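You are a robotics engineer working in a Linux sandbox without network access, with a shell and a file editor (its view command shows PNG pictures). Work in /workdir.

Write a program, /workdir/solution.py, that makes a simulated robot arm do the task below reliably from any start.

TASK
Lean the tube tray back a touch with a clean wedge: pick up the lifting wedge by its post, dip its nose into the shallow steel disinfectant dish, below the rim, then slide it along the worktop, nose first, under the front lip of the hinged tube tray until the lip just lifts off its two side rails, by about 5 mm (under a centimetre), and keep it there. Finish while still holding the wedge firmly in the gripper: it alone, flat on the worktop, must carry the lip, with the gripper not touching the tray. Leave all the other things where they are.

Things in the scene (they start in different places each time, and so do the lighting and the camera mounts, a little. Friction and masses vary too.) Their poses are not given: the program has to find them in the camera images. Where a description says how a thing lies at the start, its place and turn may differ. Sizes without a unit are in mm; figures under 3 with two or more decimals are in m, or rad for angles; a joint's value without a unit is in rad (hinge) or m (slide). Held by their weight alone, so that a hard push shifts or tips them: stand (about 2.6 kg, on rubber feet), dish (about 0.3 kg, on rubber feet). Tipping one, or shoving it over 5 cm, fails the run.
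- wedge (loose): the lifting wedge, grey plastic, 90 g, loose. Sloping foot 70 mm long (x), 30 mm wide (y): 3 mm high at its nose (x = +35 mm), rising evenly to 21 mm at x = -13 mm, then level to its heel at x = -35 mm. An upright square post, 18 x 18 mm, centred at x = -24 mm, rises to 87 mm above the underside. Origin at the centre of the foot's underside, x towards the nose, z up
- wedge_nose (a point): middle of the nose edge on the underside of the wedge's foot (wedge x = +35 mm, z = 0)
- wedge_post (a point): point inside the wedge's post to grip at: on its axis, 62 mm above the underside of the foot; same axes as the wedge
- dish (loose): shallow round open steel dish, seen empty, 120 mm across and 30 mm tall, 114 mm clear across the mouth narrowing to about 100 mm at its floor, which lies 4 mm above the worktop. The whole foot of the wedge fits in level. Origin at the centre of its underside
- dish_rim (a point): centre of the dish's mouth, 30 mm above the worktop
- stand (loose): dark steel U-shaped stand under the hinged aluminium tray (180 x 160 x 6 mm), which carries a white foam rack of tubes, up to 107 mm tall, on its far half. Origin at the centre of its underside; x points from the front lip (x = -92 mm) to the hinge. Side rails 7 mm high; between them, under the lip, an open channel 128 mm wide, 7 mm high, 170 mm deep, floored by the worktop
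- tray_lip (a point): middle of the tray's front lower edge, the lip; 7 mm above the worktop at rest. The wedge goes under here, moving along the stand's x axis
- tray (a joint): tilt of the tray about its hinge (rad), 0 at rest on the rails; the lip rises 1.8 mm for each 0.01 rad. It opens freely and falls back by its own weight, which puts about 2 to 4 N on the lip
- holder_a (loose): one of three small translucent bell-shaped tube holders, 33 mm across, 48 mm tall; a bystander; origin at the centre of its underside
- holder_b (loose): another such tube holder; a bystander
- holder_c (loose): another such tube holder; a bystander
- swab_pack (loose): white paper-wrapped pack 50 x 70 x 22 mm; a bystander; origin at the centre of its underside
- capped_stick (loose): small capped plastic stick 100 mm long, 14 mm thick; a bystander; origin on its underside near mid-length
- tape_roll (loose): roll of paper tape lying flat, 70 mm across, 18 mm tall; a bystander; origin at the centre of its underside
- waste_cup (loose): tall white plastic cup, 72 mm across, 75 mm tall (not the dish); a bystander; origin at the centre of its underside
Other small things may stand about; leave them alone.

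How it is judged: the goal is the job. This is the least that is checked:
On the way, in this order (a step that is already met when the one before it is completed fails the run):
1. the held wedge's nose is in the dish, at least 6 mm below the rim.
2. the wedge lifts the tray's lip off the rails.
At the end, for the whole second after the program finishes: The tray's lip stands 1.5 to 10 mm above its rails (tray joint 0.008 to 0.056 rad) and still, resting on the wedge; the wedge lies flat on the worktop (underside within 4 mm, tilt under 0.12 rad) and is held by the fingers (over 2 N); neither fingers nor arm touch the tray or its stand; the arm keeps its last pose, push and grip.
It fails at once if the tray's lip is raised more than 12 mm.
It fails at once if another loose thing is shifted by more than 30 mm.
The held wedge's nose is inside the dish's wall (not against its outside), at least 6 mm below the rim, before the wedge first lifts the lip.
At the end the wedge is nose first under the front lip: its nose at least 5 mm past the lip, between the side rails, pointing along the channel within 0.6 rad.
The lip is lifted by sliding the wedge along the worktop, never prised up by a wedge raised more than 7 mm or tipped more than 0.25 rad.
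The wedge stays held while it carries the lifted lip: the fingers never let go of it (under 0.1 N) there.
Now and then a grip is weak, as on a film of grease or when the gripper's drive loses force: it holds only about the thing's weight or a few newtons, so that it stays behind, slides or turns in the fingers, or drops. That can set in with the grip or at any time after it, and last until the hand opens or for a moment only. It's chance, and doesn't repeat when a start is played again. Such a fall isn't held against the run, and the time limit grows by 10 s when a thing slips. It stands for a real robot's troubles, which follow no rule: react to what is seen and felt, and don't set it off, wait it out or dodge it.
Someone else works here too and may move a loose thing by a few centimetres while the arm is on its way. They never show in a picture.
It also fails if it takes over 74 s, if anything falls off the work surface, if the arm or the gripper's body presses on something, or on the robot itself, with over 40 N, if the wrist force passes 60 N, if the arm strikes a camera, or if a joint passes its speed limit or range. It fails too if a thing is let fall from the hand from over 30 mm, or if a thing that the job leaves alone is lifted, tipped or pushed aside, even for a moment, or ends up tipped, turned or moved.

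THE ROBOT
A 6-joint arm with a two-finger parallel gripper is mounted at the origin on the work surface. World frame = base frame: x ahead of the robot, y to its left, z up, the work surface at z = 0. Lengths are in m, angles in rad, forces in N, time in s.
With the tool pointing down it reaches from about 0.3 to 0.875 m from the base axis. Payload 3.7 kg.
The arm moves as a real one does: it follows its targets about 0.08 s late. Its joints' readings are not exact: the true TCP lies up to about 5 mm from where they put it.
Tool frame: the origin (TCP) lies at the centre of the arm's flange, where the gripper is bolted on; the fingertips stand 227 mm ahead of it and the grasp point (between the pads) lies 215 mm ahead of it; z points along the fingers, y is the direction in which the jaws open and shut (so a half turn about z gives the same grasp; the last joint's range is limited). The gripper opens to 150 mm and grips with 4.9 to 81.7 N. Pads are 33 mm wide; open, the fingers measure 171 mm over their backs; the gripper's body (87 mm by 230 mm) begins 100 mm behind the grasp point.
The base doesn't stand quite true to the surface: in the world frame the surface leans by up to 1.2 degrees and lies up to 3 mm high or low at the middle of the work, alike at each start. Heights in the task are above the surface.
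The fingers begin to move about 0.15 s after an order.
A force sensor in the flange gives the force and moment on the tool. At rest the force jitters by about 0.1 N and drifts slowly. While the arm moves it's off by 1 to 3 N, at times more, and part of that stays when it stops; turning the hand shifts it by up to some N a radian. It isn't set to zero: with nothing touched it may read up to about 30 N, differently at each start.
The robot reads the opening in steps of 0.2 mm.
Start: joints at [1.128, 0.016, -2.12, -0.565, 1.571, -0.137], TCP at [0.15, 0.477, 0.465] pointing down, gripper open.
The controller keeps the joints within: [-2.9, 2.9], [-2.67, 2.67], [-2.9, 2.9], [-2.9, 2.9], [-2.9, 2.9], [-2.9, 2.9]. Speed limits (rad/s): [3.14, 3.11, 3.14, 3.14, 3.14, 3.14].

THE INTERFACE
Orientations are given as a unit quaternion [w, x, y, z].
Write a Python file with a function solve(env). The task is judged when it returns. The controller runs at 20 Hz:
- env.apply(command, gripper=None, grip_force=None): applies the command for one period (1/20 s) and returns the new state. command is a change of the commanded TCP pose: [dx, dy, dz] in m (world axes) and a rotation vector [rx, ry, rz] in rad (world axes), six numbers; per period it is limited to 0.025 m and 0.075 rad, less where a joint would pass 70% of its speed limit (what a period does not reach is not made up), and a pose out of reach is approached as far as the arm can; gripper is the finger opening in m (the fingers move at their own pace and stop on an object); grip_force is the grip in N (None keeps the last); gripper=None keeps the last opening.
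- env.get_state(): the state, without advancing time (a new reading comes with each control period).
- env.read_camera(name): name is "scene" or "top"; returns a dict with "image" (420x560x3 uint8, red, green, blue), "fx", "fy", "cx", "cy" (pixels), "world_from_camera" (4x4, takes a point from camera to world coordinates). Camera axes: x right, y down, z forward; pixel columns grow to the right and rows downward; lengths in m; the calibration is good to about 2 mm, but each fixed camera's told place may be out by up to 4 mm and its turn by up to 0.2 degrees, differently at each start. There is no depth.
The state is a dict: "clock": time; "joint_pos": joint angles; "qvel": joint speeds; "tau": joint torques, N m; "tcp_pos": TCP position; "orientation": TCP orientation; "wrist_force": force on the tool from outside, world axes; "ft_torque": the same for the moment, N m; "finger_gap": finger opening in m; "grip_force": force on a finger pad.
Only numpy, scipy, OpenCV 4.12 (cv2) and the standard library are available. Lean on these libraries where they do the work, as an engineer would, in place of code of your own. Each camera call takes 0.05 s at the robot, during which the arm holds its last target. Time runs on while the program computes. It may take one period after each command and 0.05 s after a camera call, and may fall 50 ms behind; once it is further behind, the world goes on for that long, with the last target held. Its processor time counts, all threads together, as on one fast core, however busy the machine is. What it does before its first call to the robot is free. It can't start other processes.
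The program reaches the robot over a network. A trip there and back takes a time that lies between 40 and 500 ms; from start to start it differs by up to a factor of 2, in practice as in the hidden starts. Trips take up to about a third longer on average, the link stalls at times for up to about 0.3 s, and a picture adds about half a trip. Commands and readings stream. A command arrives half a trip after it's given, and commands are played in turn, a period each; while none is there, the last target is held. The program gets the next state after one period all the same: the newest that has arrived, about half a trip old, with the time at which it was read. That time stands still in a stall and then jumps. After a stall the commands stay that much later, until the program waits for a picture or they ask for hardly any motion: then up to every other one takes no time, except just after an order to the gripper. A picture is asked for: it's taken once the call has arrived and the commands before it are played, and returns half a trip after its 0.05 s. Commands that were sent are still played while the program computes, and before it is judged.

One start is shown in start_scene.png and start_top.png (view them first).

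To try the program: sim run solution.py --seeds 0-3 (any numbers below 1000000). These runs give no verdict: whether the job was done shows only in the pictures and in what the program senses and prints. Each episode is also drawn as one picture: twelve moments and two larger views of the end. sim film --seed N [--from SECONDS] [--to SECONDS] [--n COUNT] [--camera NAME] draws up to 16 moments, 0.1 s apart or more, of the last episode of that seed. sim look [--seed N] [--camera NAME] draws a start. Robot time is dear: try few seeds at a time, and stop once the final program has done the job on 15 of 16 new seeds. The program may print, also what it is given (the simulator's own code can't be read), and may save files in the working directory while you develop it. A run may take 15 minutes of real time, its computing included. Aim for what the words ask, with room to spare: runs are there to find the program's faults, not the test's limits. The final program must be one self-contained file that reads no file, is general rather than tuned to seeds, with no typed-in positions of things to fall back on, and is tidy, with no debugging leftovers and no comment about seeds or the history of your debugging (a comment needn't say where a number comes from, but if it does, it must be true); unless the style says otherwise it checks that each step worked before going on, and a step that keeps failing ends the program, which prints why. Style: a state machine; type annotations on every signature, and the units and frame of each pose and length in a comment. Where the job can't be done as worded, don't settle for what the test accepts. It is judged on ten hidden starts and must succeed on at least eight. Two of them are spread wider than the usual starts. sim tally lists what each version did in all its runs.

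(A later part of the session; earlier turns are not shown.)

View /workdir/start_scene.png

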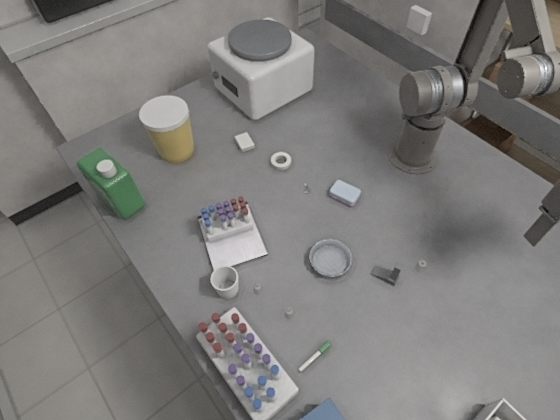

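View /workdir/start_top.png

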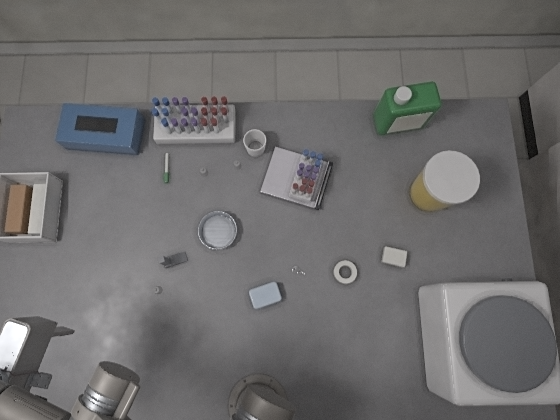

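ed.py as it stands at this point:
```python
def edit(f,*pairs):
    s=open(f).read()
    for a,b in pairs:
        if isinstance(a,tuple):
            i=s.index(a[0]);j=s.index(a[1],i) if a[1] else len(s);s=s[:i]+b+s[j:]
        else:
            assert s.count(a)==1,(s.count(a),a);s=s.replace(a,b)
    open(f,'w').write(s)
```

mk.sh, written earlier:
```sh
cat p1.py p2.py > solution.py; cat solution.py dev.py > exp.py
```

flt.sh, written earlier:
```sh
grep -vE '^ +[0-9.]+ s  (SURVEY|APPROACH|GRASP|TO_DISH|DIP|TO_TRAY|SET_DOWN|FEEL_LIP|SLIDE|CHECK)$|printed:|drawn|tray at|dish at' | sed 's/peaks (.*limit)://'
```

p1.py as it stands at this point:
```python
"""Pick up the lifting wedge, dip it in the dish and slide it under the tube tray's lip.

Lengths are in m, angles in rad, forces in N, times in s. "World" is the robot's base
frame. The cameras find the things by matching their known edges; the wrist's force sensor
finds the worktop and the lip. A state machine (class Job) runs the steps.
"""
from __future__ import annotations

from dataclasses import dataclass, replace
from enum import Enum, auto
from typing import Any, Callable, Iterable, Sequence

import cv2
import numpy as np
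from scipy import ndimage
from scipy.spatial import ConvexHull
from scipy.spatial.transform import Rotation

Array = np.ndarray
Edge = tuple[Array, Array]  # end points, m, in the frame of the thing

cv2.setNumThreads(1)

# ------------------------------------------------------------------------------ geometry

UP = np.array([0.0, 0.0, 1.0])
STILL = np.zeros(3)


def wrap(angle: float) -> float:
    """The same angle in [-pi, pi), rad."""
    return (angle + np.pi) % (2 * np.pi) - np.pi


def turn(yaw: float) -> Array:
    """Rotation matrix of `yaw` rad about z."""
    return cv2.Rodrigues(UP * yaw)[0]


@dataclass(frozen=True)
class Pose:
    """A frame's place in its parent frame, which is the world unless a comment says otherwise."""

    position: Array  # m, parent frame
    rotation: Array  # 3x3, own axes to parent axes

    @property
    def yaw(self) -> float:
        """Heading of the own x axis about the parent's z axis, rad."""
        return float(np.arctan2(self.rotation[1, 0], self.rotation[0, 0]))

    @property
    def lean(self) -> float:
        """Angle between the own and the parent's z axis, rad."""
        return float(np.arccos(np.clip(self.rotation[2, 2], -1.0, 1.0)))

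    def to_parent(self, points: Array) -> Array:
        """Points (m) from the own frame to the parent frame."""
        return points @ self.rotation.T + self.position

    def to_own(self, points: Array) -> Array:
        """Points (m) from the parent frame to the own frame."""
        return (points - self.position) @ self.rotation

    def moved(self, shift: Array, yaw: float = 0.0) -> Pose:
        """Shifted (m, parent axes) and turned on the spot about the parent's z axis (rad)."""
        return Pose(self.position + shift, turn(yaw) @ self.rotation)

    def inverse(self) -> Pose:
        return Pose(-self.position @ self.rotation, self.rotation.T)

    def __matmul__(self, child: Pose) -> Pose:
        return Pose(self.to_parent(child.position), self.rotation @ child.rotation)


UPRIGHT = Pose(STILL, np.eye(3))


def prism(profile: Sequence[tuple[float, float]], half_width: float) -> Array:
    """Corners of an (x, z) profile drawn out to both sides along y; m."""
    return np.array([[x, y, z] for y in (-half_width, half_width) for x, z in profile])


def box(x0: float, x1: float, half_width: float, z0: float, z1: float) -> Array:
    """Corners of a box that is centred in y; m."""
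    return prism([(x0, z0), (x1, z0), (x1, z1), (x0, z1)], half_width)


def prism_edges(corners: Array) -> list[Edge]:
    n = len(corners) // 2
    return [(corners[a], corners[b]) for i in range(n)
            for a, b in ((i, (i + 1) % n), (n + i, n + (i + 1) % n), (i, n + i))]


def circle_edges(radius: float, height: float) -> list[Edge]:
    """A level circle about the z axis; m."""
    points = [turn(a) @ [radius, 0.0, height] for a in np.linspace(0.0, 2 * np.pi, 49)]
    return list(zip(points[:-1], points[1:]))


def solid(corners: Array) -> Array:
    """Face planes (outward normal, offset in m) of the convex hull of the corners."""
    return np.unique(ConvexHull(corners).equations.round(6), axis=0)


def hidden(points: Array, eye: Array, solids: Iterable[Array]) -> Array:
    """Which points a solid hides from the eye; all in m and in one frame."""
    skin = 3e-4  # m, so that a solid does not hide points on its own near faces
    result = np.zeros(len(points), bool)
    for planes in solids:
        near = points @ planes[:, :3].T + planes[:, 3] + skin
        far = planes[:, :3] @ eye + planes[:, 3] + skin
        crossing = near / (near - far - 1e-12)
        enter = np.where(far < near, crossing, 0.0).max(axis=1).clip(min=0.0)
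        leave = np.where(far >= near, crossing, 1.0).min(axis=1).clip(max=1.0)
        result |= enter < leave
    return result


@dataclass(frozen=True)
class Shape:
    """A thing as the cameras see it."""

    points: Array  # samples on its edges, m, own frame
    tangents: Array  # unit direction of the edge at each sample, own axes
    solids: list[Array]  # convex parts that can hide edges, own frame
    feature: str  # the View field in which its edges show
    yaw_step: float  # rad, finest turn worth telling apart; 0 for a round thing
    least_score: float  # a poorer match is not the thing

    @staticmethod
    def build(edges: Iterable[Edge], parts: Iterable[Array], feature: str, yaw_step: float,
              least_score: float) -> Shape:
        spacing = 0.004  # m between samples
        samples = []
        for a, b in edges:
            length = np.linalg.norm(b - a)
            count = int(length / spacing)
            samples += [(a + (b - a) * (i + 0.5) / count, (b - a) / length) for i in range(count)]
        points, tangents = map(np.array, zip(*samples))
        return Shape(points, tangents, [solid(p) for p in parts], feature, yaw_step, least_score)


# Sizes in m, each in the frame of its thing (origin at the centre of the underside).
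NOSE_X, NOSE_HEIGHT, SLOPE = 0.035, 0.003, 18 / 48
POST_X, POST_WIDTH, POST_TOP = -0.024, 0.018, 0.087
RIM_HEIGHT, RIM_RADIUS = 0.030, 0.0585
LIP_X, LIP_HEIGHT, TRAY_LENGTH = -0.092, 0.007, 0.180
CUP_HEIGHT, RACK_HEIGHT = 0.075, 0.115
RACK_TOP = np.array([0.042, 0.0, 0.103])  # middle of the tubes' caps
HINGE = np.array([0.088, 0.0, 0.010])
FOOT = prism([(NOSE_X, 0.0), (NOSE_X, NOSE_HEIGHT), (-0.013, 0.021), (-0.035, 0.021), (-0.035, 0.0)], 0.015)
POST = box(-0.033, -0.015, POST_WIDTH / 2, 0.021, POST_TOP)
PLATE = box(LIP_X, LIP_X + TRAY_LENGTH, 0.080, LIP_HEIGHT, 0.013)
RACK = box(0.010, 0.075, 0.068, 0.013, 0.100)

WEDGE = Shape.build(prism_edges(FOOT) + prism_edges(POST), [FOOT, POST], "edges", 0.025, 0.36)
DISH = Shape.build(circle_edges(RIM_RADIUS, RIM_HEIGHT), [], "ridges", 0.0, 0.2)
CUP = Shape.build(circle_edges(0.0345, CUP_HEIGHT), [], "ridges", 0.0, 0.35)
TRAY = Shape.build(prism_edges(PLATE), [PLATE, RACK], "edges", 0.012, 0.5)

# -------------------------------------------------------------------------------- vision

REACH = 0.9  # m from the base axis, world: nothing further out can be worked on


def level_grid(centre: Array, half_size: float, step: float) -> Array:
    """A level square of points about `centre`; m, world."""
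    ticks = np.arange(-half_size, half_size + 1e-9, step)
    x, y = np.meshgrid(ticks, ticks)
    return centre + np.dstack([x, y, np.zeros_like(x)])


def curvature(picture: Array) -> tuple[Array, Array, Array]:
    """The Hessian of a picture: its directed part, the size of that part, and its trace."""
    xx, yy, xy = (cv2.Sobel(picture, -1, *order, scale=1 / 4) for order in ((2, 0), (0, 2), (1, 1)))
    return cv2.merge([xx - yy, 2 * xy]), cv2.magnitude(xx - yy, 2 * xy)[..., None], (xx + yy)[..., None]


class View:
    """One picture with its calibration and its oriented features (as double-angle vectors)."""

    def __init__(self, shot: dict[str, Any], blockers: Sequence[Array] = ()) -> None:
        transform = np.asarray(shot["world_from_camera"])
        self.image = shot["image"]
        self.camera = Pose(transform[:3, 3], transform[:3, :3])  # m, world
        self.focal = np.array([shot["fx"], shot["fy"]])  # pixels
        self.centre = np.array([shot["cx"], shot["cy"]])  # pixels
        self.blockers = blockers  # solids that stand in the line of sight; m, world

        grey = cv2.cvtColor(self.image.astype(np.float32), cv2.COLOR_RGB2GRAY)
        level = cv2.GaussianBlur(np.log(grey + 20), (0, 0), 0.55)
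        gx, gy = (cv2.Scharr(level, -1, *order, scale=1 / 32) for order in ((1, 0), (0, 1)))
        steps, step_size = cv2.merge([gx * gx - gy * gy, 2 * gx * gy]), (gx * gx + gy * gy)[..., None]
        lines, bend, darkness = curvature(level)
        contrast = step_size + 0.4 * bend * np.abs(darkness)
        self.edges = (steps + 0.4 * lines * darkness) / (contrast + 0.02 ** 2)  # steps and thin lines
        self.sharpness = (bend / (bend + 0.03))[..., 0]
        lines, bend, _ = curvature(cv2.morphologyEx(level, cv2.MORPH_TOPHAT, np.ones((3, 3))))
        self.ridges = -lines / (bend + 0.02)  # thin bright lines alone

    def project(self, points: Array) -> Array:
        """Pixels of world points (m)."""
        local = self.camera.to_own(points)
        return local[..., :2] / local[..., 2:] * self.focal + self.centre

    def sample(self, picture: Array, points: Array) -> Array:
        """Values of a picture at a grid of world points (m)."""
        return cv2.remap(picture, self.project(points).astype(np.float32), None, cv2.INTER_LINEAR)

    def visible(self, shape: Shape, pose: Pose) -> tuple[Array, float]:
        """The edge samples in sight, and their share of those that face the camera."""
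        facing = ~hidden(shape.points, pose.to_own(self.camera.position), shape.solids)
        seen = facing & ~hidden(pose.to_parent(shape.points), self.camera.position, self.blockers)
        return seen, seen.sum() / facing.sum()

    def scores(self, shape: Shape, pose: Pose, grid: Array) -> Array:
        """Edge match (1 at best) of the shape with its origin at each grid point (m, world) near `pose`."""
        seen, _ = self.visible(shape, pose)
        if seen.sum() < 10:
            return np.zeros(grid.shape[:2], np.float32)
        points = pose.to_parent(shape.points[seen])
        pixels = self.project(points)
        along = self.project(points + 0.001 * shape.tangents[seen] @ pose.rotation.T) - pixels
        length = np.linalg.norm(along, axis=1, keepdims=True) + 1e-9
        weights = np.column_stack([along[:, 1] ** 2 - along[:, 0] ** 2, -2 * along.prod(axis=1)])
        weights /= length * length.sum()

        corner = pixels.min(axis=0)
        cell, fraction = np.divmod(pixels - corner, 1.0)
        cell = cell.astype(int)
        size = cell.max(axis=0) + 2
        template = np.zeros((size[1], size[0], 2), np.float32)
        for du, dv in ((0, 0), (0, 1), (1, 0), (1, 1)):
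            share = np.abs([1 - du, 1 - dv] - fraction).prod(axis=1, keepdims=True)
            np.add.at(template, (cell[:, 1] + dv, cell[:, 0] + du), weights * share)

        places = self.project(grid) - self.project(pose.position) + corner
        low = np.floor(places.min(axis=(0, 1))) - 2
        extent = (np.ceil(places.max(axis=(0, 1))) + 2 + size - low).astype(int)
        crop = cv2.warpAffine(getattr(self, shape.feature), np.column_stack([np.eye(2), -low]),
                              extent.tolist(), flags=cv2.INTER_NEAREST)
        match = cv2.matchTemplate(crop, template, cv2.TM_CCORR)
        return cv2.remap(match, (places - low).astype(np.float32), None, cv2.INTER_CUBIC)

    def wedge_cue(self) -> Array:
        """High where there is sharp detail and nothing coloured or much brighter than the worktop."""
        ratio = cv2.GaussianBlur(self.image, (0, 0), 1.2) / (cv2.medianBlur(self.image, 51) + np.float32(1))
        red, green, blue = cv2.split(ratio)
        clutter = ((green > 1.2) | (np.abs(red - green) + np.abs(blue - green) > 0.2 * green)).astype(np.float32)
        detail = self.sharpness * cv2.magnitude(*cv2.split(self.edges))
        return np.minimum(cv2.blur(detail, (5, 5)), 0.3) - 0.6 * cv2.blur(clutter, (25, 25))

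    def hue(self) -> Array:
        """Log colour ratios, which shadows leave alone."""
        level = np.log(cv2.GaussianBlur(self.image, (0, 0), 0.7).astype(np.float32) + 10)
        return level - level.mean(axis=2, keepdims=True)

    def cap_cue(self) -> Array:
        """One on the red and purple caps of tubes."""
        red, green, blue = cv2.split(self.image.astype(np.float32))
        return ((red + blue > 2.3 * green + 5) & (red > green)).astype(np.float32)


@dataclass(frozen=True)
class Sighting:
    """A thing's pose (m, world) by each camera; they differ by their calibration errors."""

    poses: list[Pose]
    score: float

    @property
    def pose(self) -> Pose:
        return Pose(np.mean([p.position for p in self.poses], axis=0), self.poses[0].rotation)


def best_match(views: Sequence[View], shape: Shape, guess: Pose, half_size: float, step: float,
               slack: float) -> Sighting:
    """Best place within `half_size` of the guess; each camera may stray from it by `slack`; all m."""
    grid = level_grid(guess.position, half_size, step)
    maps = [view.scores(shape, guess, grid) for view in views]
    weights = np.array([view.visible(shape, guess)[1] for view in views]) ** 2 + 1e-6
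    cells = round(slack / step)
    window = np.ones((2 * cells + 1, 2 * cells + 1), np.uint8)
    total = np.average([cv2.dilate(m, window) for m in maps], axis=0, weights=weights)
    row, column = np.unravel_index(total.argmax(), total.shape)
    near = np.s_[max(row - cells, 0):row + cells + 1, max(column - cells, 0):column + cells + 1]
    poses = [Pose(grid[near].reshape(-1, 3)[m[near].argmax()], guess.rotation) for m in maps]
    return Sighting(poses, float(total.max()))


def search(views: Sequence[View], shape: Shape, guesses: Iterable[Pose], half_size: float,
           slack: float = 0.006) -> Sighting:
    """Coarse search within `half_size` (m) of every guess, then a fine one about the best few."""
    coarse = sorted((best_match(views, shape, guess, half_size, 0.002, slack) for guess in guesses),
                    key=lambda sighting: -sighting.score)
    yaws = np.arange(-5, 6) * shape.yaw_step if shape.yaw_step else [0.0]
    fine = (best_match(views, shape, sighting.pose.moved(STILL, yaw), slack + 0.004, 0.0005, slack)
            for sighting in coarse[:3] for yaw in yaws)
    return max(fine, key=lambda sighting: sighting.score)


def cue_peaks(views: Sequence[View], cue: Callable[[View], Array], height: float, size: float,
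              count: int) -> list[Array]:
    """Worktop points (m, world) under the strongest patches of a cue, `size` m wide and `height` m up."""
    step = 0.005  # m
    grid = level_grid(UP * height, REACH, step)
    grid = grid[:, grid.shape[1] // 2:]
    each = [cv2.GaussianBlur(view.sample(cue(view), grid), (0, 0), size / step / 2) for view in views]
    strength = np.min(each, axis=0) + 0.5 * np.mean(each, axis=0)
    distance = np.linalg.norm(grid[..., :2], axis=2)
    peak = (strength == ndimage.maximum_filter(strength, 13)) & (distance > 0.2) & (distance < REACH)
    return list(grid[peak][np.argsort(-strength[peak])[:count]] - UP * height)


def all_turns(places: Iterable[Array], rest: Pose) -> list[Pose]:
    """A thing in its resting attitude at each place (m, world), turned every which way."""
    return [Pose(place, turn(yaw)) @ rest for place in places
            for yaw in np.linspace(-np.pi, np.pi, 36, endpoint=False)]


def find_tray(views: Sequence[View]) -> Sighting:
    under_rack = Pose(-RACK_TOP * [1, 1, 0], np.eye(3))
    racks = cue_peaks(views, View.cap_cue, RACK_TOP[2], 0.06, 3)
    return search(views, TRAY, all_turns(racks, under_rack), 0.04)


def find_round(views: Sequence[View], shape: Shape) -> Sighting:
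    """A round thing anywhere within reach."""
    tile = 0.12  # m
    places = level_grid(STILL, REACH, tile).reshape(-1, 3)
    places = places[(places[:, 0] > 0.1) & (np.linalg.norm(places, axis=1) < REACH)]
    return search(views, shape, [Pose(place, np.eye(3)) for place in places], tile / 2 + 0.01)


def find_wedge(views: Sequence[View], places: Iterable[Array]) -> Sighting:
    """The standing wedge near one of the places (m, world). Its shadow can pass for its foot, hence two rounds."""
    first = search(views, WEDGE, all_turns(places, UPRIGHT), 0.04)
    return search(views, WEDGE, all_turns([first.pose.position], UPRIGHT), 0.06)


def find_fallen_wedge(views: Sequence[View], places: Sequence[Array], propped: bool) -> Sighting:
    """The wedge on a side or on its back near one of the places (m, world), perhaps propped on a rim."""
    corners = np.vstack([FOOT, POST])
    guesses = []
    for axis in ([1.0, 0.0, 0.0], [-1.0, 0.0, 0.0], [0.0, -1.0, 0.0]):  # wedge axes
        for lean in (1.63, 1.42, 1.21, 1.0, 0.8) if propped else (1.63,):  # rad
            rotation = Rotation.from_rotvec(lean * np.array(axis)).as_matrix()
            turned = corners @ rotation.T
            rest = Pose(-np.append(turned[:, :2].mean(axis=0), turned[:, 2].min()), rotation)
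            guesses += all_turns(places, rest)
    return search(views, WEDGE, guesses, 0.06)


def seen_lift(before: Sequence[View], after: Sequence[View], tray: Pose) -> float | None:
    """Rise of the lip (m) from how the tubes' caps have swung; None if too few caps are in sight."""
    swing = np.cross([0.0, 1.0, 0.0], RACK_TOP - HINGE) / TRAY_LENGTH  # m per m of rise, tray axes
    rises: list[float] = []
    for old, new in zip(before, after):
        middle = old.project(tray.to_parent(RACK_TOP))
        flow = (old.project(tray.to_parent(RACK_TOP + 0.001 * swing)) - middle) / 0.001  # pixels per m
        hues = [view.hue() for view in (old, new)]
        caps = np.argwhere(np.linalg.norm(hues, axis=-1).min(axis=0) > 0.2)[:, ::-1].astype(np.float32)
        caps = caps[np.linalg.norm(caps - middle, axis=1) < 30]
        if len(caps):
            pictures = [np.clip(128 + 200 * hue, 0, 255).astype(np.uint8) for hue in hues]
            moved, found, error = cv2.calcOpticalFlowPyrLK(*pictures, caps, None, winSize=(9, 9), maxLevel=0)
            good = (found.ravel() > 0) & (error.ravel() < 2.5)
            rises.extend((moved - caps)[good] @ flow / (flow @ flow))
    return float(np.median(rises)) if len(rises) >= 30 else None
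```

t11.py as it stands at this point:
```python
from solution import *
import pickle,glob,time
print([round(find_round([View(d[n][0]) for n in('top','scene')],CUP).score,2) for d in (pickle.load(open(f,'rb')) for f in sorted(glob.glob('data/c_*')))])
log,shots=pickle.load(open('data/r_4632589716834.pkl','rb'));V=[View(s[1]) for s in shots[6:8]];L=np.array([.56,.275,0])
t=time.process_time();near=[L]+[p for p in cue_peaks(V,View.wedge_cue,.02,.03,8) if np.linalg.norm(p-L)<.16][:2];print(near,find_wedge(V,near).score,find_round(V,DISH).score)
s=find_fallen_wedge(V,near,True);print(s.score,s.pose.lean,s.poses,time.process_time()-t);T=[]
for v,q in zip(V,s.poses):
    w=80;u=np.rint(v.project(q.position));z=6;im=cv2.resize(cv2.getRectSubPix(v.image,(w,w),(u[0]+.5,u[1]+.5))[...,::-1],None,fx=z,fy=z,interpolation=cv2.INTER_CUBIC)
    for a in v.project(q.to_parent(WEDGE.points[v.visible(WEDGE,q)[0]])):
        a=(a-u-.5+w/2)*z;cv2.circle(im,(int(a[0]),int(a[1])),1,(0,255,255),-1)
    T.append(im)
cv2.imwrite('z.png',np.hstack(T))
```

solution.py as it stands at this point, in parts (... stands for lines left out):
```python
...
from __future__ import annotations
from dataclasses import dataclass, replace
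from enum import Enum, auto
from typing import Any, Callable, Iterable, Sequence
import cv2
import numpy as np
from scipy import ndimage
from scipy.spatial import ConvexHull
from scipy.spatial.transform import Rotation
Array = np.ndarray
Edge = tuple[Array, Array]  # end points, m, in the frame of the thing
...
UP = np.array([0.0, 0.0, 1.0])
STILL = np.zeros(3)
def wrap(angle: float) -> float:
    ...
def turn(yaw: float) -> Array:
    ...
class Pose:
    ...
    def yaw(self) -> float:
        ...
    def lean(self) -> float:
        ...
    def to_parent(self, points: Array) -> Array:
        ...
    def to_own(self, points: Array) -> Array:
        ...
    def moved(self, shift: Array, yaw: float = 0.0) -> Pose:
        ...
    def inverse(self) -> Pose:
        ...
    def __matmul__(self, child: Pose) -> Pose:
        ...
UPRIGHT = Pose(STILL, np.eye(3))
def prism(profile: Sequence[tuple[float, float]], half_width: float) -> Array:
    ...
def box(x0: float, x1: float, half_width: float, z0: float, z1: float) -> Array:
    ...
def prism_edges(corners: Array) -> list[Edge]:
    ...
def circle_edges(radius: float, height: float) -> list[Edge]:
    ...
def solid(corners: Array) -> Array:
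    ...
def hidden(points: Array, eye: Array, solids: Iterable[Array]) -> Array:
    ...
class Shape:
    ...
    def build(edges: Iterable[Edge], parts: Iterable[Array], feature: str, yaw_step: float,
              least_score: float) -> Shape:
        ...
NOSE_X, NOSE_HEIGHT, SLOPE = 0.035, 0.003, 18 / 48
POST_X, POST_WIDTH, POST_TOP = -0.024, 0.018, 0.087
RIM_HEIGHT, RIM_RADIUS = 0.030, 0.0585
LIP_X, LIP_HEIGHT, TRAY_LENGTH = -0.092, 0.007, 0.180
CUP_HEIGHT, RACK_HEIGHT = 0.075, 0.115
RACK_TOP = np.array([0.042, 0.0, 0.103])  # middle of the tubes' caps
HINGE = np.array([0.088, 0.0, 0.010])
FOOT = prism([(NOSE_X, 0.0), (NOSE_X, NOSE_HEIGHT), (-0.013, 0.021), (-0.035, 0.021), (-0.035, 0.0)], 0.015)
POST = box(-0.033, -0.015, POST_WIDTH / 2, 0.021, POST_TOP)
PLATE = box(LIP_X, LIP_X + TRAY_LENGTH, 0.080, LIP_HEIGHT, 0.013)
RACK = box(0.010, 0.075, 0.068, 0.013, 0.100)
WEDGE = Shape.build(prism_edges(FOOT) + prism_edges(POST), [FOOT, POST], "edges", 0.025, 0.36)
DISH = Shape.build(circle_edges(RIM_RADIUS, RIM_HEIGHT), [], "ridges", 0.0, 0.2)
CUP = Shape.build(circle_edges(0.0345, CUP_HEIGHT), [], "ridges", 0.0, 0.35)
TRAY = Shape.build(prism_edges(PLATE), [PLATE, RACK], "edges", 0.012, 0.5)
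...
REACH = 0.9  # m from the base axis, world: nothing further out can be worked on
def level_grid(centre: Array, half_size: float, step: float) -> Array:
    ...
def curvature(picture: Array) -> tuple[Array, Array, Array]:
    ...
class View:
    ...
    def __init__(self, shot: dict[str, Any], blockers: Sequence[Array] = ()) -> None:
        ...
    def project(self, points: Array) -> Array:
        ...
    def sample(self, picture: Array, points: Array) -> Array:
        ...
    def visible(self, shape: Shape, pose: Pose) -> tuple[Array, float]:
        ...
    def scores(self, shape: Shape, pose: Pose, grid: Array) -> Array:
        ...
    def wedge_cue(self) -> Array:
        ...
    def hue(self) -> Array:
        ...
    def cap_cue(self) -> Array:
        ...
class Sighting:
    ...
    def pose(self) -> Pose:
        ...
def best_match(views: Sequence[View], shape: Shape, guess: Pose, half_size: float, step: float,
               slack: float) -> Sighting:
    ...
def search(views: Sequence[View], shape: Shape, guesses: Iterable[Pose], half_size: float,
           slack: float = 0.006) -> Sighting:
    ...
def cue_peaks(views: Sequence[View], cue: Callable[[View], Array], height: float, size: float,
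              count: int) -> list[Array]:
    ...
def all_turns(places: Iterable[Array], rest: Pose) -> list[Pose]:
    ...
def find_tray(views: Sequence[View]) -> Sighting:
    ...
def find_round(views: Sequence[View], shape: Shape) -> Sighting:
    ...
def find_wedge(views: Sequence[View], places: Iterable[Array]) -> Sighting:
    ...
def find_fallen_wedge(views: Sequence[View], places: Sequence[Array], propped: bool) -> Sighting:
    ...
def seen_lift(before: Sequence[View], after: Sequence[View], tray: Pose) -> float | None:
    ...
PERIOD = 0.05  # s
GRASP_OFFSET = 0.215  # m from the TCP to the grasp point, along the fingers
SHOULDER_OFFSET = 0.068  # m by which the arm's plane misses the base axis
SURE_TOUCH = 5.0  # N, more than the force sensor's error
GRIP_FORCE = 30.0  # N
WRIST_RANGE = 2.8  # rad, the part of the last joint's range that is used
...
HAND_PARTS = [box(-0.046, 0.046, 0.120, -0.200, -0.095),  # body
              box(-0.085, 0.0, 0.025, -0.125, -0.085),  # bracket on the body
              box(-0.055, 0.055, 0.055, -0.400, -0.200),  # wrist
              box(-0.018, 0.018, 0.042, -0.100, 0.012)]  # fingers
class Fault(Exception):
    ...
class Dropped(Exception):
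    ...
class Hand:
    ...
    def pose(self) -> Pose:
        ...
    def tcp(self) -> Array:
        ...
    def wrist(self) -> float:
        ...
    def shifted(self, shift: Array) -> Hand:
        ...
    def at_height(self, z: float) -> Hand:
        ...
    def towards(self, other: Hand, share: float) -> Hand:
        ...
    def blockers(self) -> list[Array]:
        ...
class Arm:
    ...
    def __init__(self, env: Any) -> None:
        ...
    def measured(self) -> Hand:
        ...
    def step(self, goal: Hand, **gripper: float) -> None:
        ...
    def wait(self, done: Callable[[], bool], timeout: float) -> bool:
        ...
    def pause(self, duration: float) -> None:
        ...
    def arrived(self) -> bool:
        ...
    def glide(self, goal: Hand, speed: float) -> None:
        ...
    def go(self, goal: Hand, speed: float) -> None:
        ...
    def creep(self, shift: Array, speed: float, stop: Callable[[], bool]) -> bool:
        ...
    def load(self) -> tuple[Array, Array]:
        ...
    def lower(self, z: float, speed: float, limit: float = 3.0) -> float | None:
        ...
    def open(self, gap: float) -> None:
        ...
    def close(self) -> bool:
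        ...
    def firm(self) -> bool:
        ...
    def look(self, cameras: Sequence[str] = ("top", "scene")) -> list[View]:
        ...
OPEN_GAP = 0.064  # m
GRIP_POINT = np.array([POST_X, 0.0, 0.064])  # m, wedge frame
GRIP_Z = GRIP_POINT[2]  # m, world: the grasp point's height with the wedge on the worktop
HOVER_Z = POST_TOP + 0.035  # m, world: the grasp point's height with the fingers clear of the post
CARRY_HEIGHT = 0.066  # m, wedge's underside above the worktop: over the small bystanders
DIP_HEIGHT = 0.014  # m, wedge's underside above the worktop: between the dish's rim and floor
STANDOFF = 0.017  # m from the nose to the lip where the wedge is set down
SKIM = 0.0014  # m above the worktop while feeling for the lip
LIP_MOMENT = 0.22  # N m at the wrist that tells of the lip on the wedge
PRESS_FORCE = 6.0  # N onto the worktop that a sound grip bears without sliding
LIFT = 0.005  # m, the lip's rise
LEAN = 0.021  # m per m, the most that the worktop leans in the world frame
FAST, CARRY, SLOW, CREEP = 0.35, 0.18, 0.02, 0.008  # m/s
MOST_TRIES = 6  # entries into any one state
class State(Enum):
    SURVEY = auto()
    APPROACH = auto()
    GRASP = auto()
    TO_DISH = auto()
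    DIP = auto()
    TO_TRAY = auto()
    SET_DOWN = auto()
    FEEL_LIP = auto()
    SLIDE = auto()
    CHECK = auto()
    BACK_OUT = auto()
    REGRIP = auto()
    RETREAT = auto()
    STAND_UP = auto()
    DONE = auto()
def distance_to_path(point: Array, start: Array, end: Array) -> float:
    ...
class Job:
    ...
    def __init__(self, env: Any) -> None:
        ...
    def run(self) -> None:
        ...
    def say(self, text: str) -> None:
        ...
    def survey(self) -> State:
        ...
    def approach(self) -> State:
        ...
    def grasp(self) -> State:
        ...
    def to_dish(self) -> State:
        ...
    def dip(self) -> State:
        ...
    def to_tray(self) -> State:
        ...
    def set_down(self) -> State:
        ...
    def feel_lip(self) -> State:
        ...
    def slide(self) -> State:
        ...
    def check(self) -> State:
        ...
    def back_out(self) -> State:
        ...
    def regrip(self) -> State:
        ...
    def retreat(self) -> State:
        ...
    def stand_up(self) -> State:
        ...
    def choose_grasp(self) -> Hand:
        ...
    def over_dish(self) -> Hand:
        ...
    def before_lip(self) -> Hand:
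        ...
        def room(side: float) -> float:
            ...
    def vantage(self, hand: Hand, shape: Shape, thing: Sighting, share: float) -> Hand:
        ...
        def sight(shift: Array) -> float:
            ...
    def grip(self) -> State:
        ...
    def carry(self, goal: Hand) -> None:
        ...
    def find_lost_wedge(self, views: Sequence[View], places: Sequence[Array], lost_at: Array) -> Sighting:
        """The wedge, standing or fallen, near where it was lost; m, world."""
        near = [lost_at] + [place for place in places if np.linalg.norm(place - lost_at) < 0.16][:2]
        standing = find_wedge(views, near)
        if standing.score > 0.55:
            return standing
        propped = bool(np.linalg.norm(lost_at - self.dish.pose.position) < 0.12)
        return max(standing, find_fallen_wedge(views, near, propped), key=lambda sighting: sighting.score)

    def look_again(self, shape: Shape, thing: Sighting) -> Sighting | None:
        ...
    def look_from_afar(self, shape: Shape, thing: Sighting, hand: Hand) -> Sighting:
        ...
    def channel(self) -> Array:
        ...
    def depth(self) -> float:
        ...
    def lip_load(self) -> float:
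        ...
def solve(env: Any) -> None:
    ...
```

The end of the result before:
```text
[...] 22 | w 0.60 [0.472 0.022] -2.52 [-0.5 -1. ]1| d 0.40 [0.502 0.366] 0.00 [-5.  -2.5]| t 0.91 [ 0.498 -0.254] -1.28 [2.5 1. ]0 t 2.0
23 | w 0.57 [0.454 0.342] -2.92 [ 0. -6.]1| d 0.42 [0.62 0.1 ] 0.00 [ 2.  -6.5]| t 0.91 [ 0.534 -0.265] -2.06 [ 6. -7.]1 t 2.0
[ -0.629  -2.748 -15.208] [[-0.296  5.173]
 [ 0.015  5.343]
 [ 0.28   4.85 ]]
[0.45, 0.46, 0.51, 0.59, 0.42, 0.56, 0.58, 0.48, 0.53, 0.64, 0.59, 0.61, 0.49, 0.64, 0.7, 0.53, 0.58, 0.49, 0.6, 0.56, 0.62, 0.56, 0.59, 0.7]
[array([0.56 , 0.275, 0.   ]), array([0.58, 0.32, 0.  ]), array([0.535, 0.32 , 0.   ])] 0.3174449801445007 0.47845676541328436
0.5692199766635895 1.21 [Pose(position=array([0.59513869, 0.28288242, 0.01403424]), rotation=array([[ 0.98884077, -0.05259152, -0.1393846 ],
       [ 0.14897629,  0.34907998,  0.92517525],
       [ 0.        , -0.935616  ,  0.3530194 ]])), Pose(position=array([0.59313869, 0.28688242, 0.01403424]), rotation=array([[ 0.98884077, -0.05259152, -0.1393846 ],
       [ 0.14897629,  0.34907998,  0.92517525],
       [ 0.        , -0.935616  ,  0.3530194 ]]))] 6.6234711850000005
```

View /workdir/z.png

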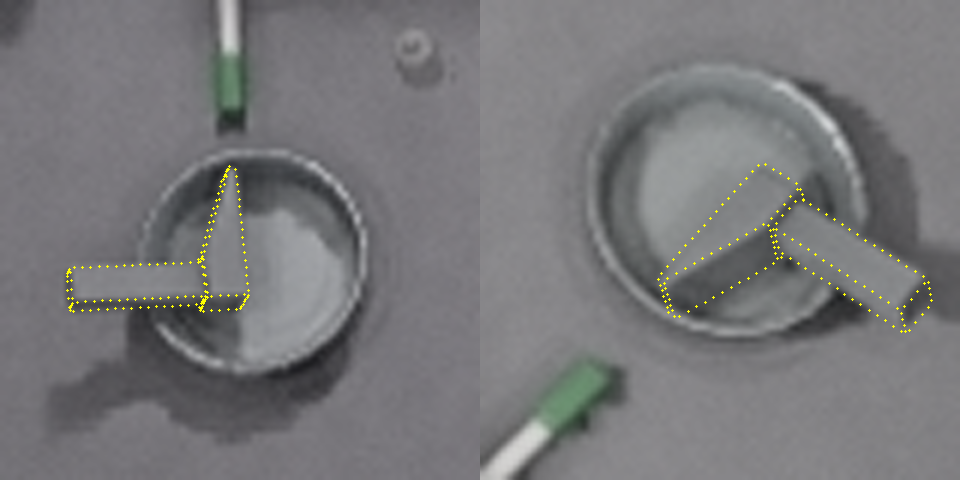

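```bash
cd /workdir; python3 - <<'E'
from ed import edit
edit('p1.py',(("def find_fallen_wedge(","def seen_lift"),'''def toppled(axis: Array, lean: float) -> Pose:
    """The wedge tipped by `lean` rad about one of its axes; m, from the worktop point under its middle."""
    rotation = Rotation.from_rotvec(lean * axis).as_matrix()
    corners = np.vstack([FOOT, POST]) @ rotation.T
    return Pose(-np.append(corners[:, :2].mean(axis=0), corners[:, 2].min()), rotation)


def find_fallen_wedge(views: Sequence[View], places: Sequence[Array], propped: bool) -> Sighting:
    """The wedge on a side or on its back near one of the places (m, world), perhaps propped on a rim."""
    flat = 1.63  # rad, its lean when it lies on the worktop
    axes = np.array([[1.0, 0.0, 0.0], [-1.0, 0.0, 0.0], [0.0, -1.0, 0.0]])  # wedge axes
    rests = [(axis, toppled(axis, lean)) for axis in axes for lean in ((flat, 1.15) if propped else (flat,))]
    found, axis, rest = max(((search(views, WEDGE, all_turns(places, rest), 0.06), axis, rest)
                             for axis, rest in rests), key=lambda result: result[0].score)
    if not propped:
        return found
    spot = found.pose @ rest.inverse()
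    return search(views, WEDGE, [spot @ toppled(axis, lean) for lean in np.linspace(0.7, flat, 9)], 0.02)


'''),('"ridges", 0.0, 0.2)','"ridges", 0.0, 0.16)'),('"ridges", 0.0, 0.35','"ridges", 0.0, 0.33'))
edit('p2.py',("find_fallen_wedge(views, near, propped)","find_fallen_wedge(views, near[:2], propped)"))
E
sh mk.sh; sed -i 's/find_fallen_wedge(V,near,/find_fallen_wedge(V,near[:2],/; /CUP/d' t11.py; OMP_NUM_THREADS=1 python3 t11.py
cat > inj.py <<'E'

_apply=Tap.apply;_say=Job.say;INJ={'t':None,'n':0,'k':0}
def say(self,text):
    _say(self,text)
    if text==WHEN and INJ['t'] is None: INJ['t']=1
Job.say=say
def apply(s,c,**k):
    if INJ['t']:
        INJ['n']+=1
        if INJ['n']==TICKS: k['gripper']=.0195;print('   INJECT')
        if INJ['n']==TICKS+LEN: k['gripper']=0.
    return _apply(s,c,**k)
Tap.apply=apply
E
g(){ (cat exp.py; echo "WHEN,TICKS,LEN='$2',$3,$4"; cat inj.py) > inj_$1.py; }
g a TO_DISH 1 14; g b TO_TRAY 40 8; g c DIP 45 10
(sim run inj_a.py --seeds 27; sim run inj_b.py --seeds 29,30; sim run inj_c.py --seeds 24) | tee last.txt | sh flt.sh
```

```text
[array([0.56 , 0.275, 0.   ]), array([0.58, 0.32, 0.  ]), array([0.535, 0.32 , 0.   ])] 0.3174449801445007 0.47845676541328436
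0.5813951343297958 1.165 [Pose(position=array([0.59504964, 0.2831123 , 0.01378183]), rotation=array([[ 0.98884077, -0.05880847, -0.13687767],
       [ 0.14897629,  0.39034543,  0.90853537],
       [ 0.        , -0.91878834,  0.39475054]])), Pose(position=array([0.59404964, 0.2876123 , 0.01378183]), rotation=array([[ 0.98884077, -0.05880847, -0.13687767],
       [ 0.14897629,  0.39034543,  0.90853537],
       [ 0.        , -0.91878834,  0.39475054]]))] 3.1122627830000003
seed 27: ran (55.08 s, 5.73 s of it while the program computed)
   {'wrist_N': 9.33, 'joint_speed': 0.35}; upsets: ['wedge was moved 32 mm at 4.2 s']
      0.0 s  wedge at [0.424 0.291] m, match 0.56
      5.9 s  seen again 34 mm and -0.05 rad off, match 0.62
      6.8 s  seen again 3 mm and 0.02 rad off, match 0.56
       INJECT
     12.3 s  the wedge has slipped out of the fingers
     12.3 s  RETREAT
     14.9 s  wedge at [0.398 0.306] m, match 0.54
     20.1 s  seen again 1 mm and -0.05 rad off, match 0.59
     27.0 s  seen again 1 mm and 0.00 rad off, match 0.54
     35.0 s  seen again 9 mm and -0.10 rad off, match 0.80
     35.9 s  seen again 1 mm and 0.00 rad off, match 0.82
     45.0 s  worktop felt +0.3 mm from its last height
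     49.9 s  lip felt +1.3 mm from where it was seen
     53.6 s  lip load 0.89 N m, grip 30 N, lip seen 5.9 mm up
    Done: the wedge carries the tray's lip.
    data/r_4915322670982.pkl
1 run
seed 29: stopped at 27.08 s: the arm or the gripper's body pressed on something with over 40 N (27.08 s, 4.54 s of it while the program computed)
   {'wrist_N': 3.87, 'joint_speed': 0.7}
      0.0 s  wedge at [0.358 0.344] m, match 0.56
      4.8 s  seen again 1 mm and -0.02 rad off, match 0.56
     11.8 s  seen again 1 mm and 0.00 rad off, match 0.36
       INJECT
     19.2 s  seen again 2 mm and 0.00 rad off, match 0.92
     19.5 s  the wedge has slipped out of the fingers
     19.5 s  RETREAT
     22.5 s  wedge at [0.585 0.021] m, match 0.68
     22.5 s  STAND_UP
    data/r_4947535793481.pkl
seed 30: ran (44.9 s, 3.9 s of it while the program computed)
   {'wrist_N': 20.49, 'joint_speed': 0.64}
      0.0 s  wedge at [0.543 0.161] m, match 0.52
      4.8 s  seen again 1 mm and 0.00 rad off, match 0.46
     12.5 s  seen again 1 mm and 0.00 rad off, match 0.45
       INJECT
     20.8 s  the wedge has slipped out of the fingers
     20.8 s  RETREAT
     24.1 s  wedge at [0.527 0.139] m, match 0.67
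     24.1 s  STAND_UP
    Stopped: the arm cannot reach [0.519 0.162 0.084] m.
    data/r_4961578606512.pkl
2 run
seed 24: ran (53.62 s, 2.75 s of it while the program computed)
   {'wrist_N': 16.9, 'joint_speed': 0.28}; upsets: ['wedge was moved 35 mm at 4.2 s']
      0.0 s  wedge at [0.508 0.281] m, match 0.58
      5.0 s  seen again 33 mm and -0.08 rad off, match 0.52
      6.3 s  seen again 4 mm and 0.08 rad off, match 0.64
     10.6 s  poor grip: gap 18 mm, 15 N
     10.6 s  REGRIP
     14.7 s  seen again 0 mm and 0.00 rad off, match 0.30
       INJECT
     18.7 s  touch in the dish 26 mm above the worktop
     20.1 s  seen again 0 mm and 0.00 rad off, match 0.28
     24.9 s  touch in the dish 26 mm above the worktop
     24.9 s  REGRIP
     28.3 s  seen again 0 mm and 0.00 rad off, match 0.33
     35.6 s  seen again 0 mm and 0.00 rad off, match 0.88
     43.2 s  worktop felt -1.3 mm from its last height
     48.6 s  lip felt +4.7 mm from where it was seen
     52.2 s  lip load 0.74 N m, grip 30 N, lip seen 5.3 mm up
    Done: the wedge carries the tray's lip.
    data/r_5010612941293.pkl
1 run
```

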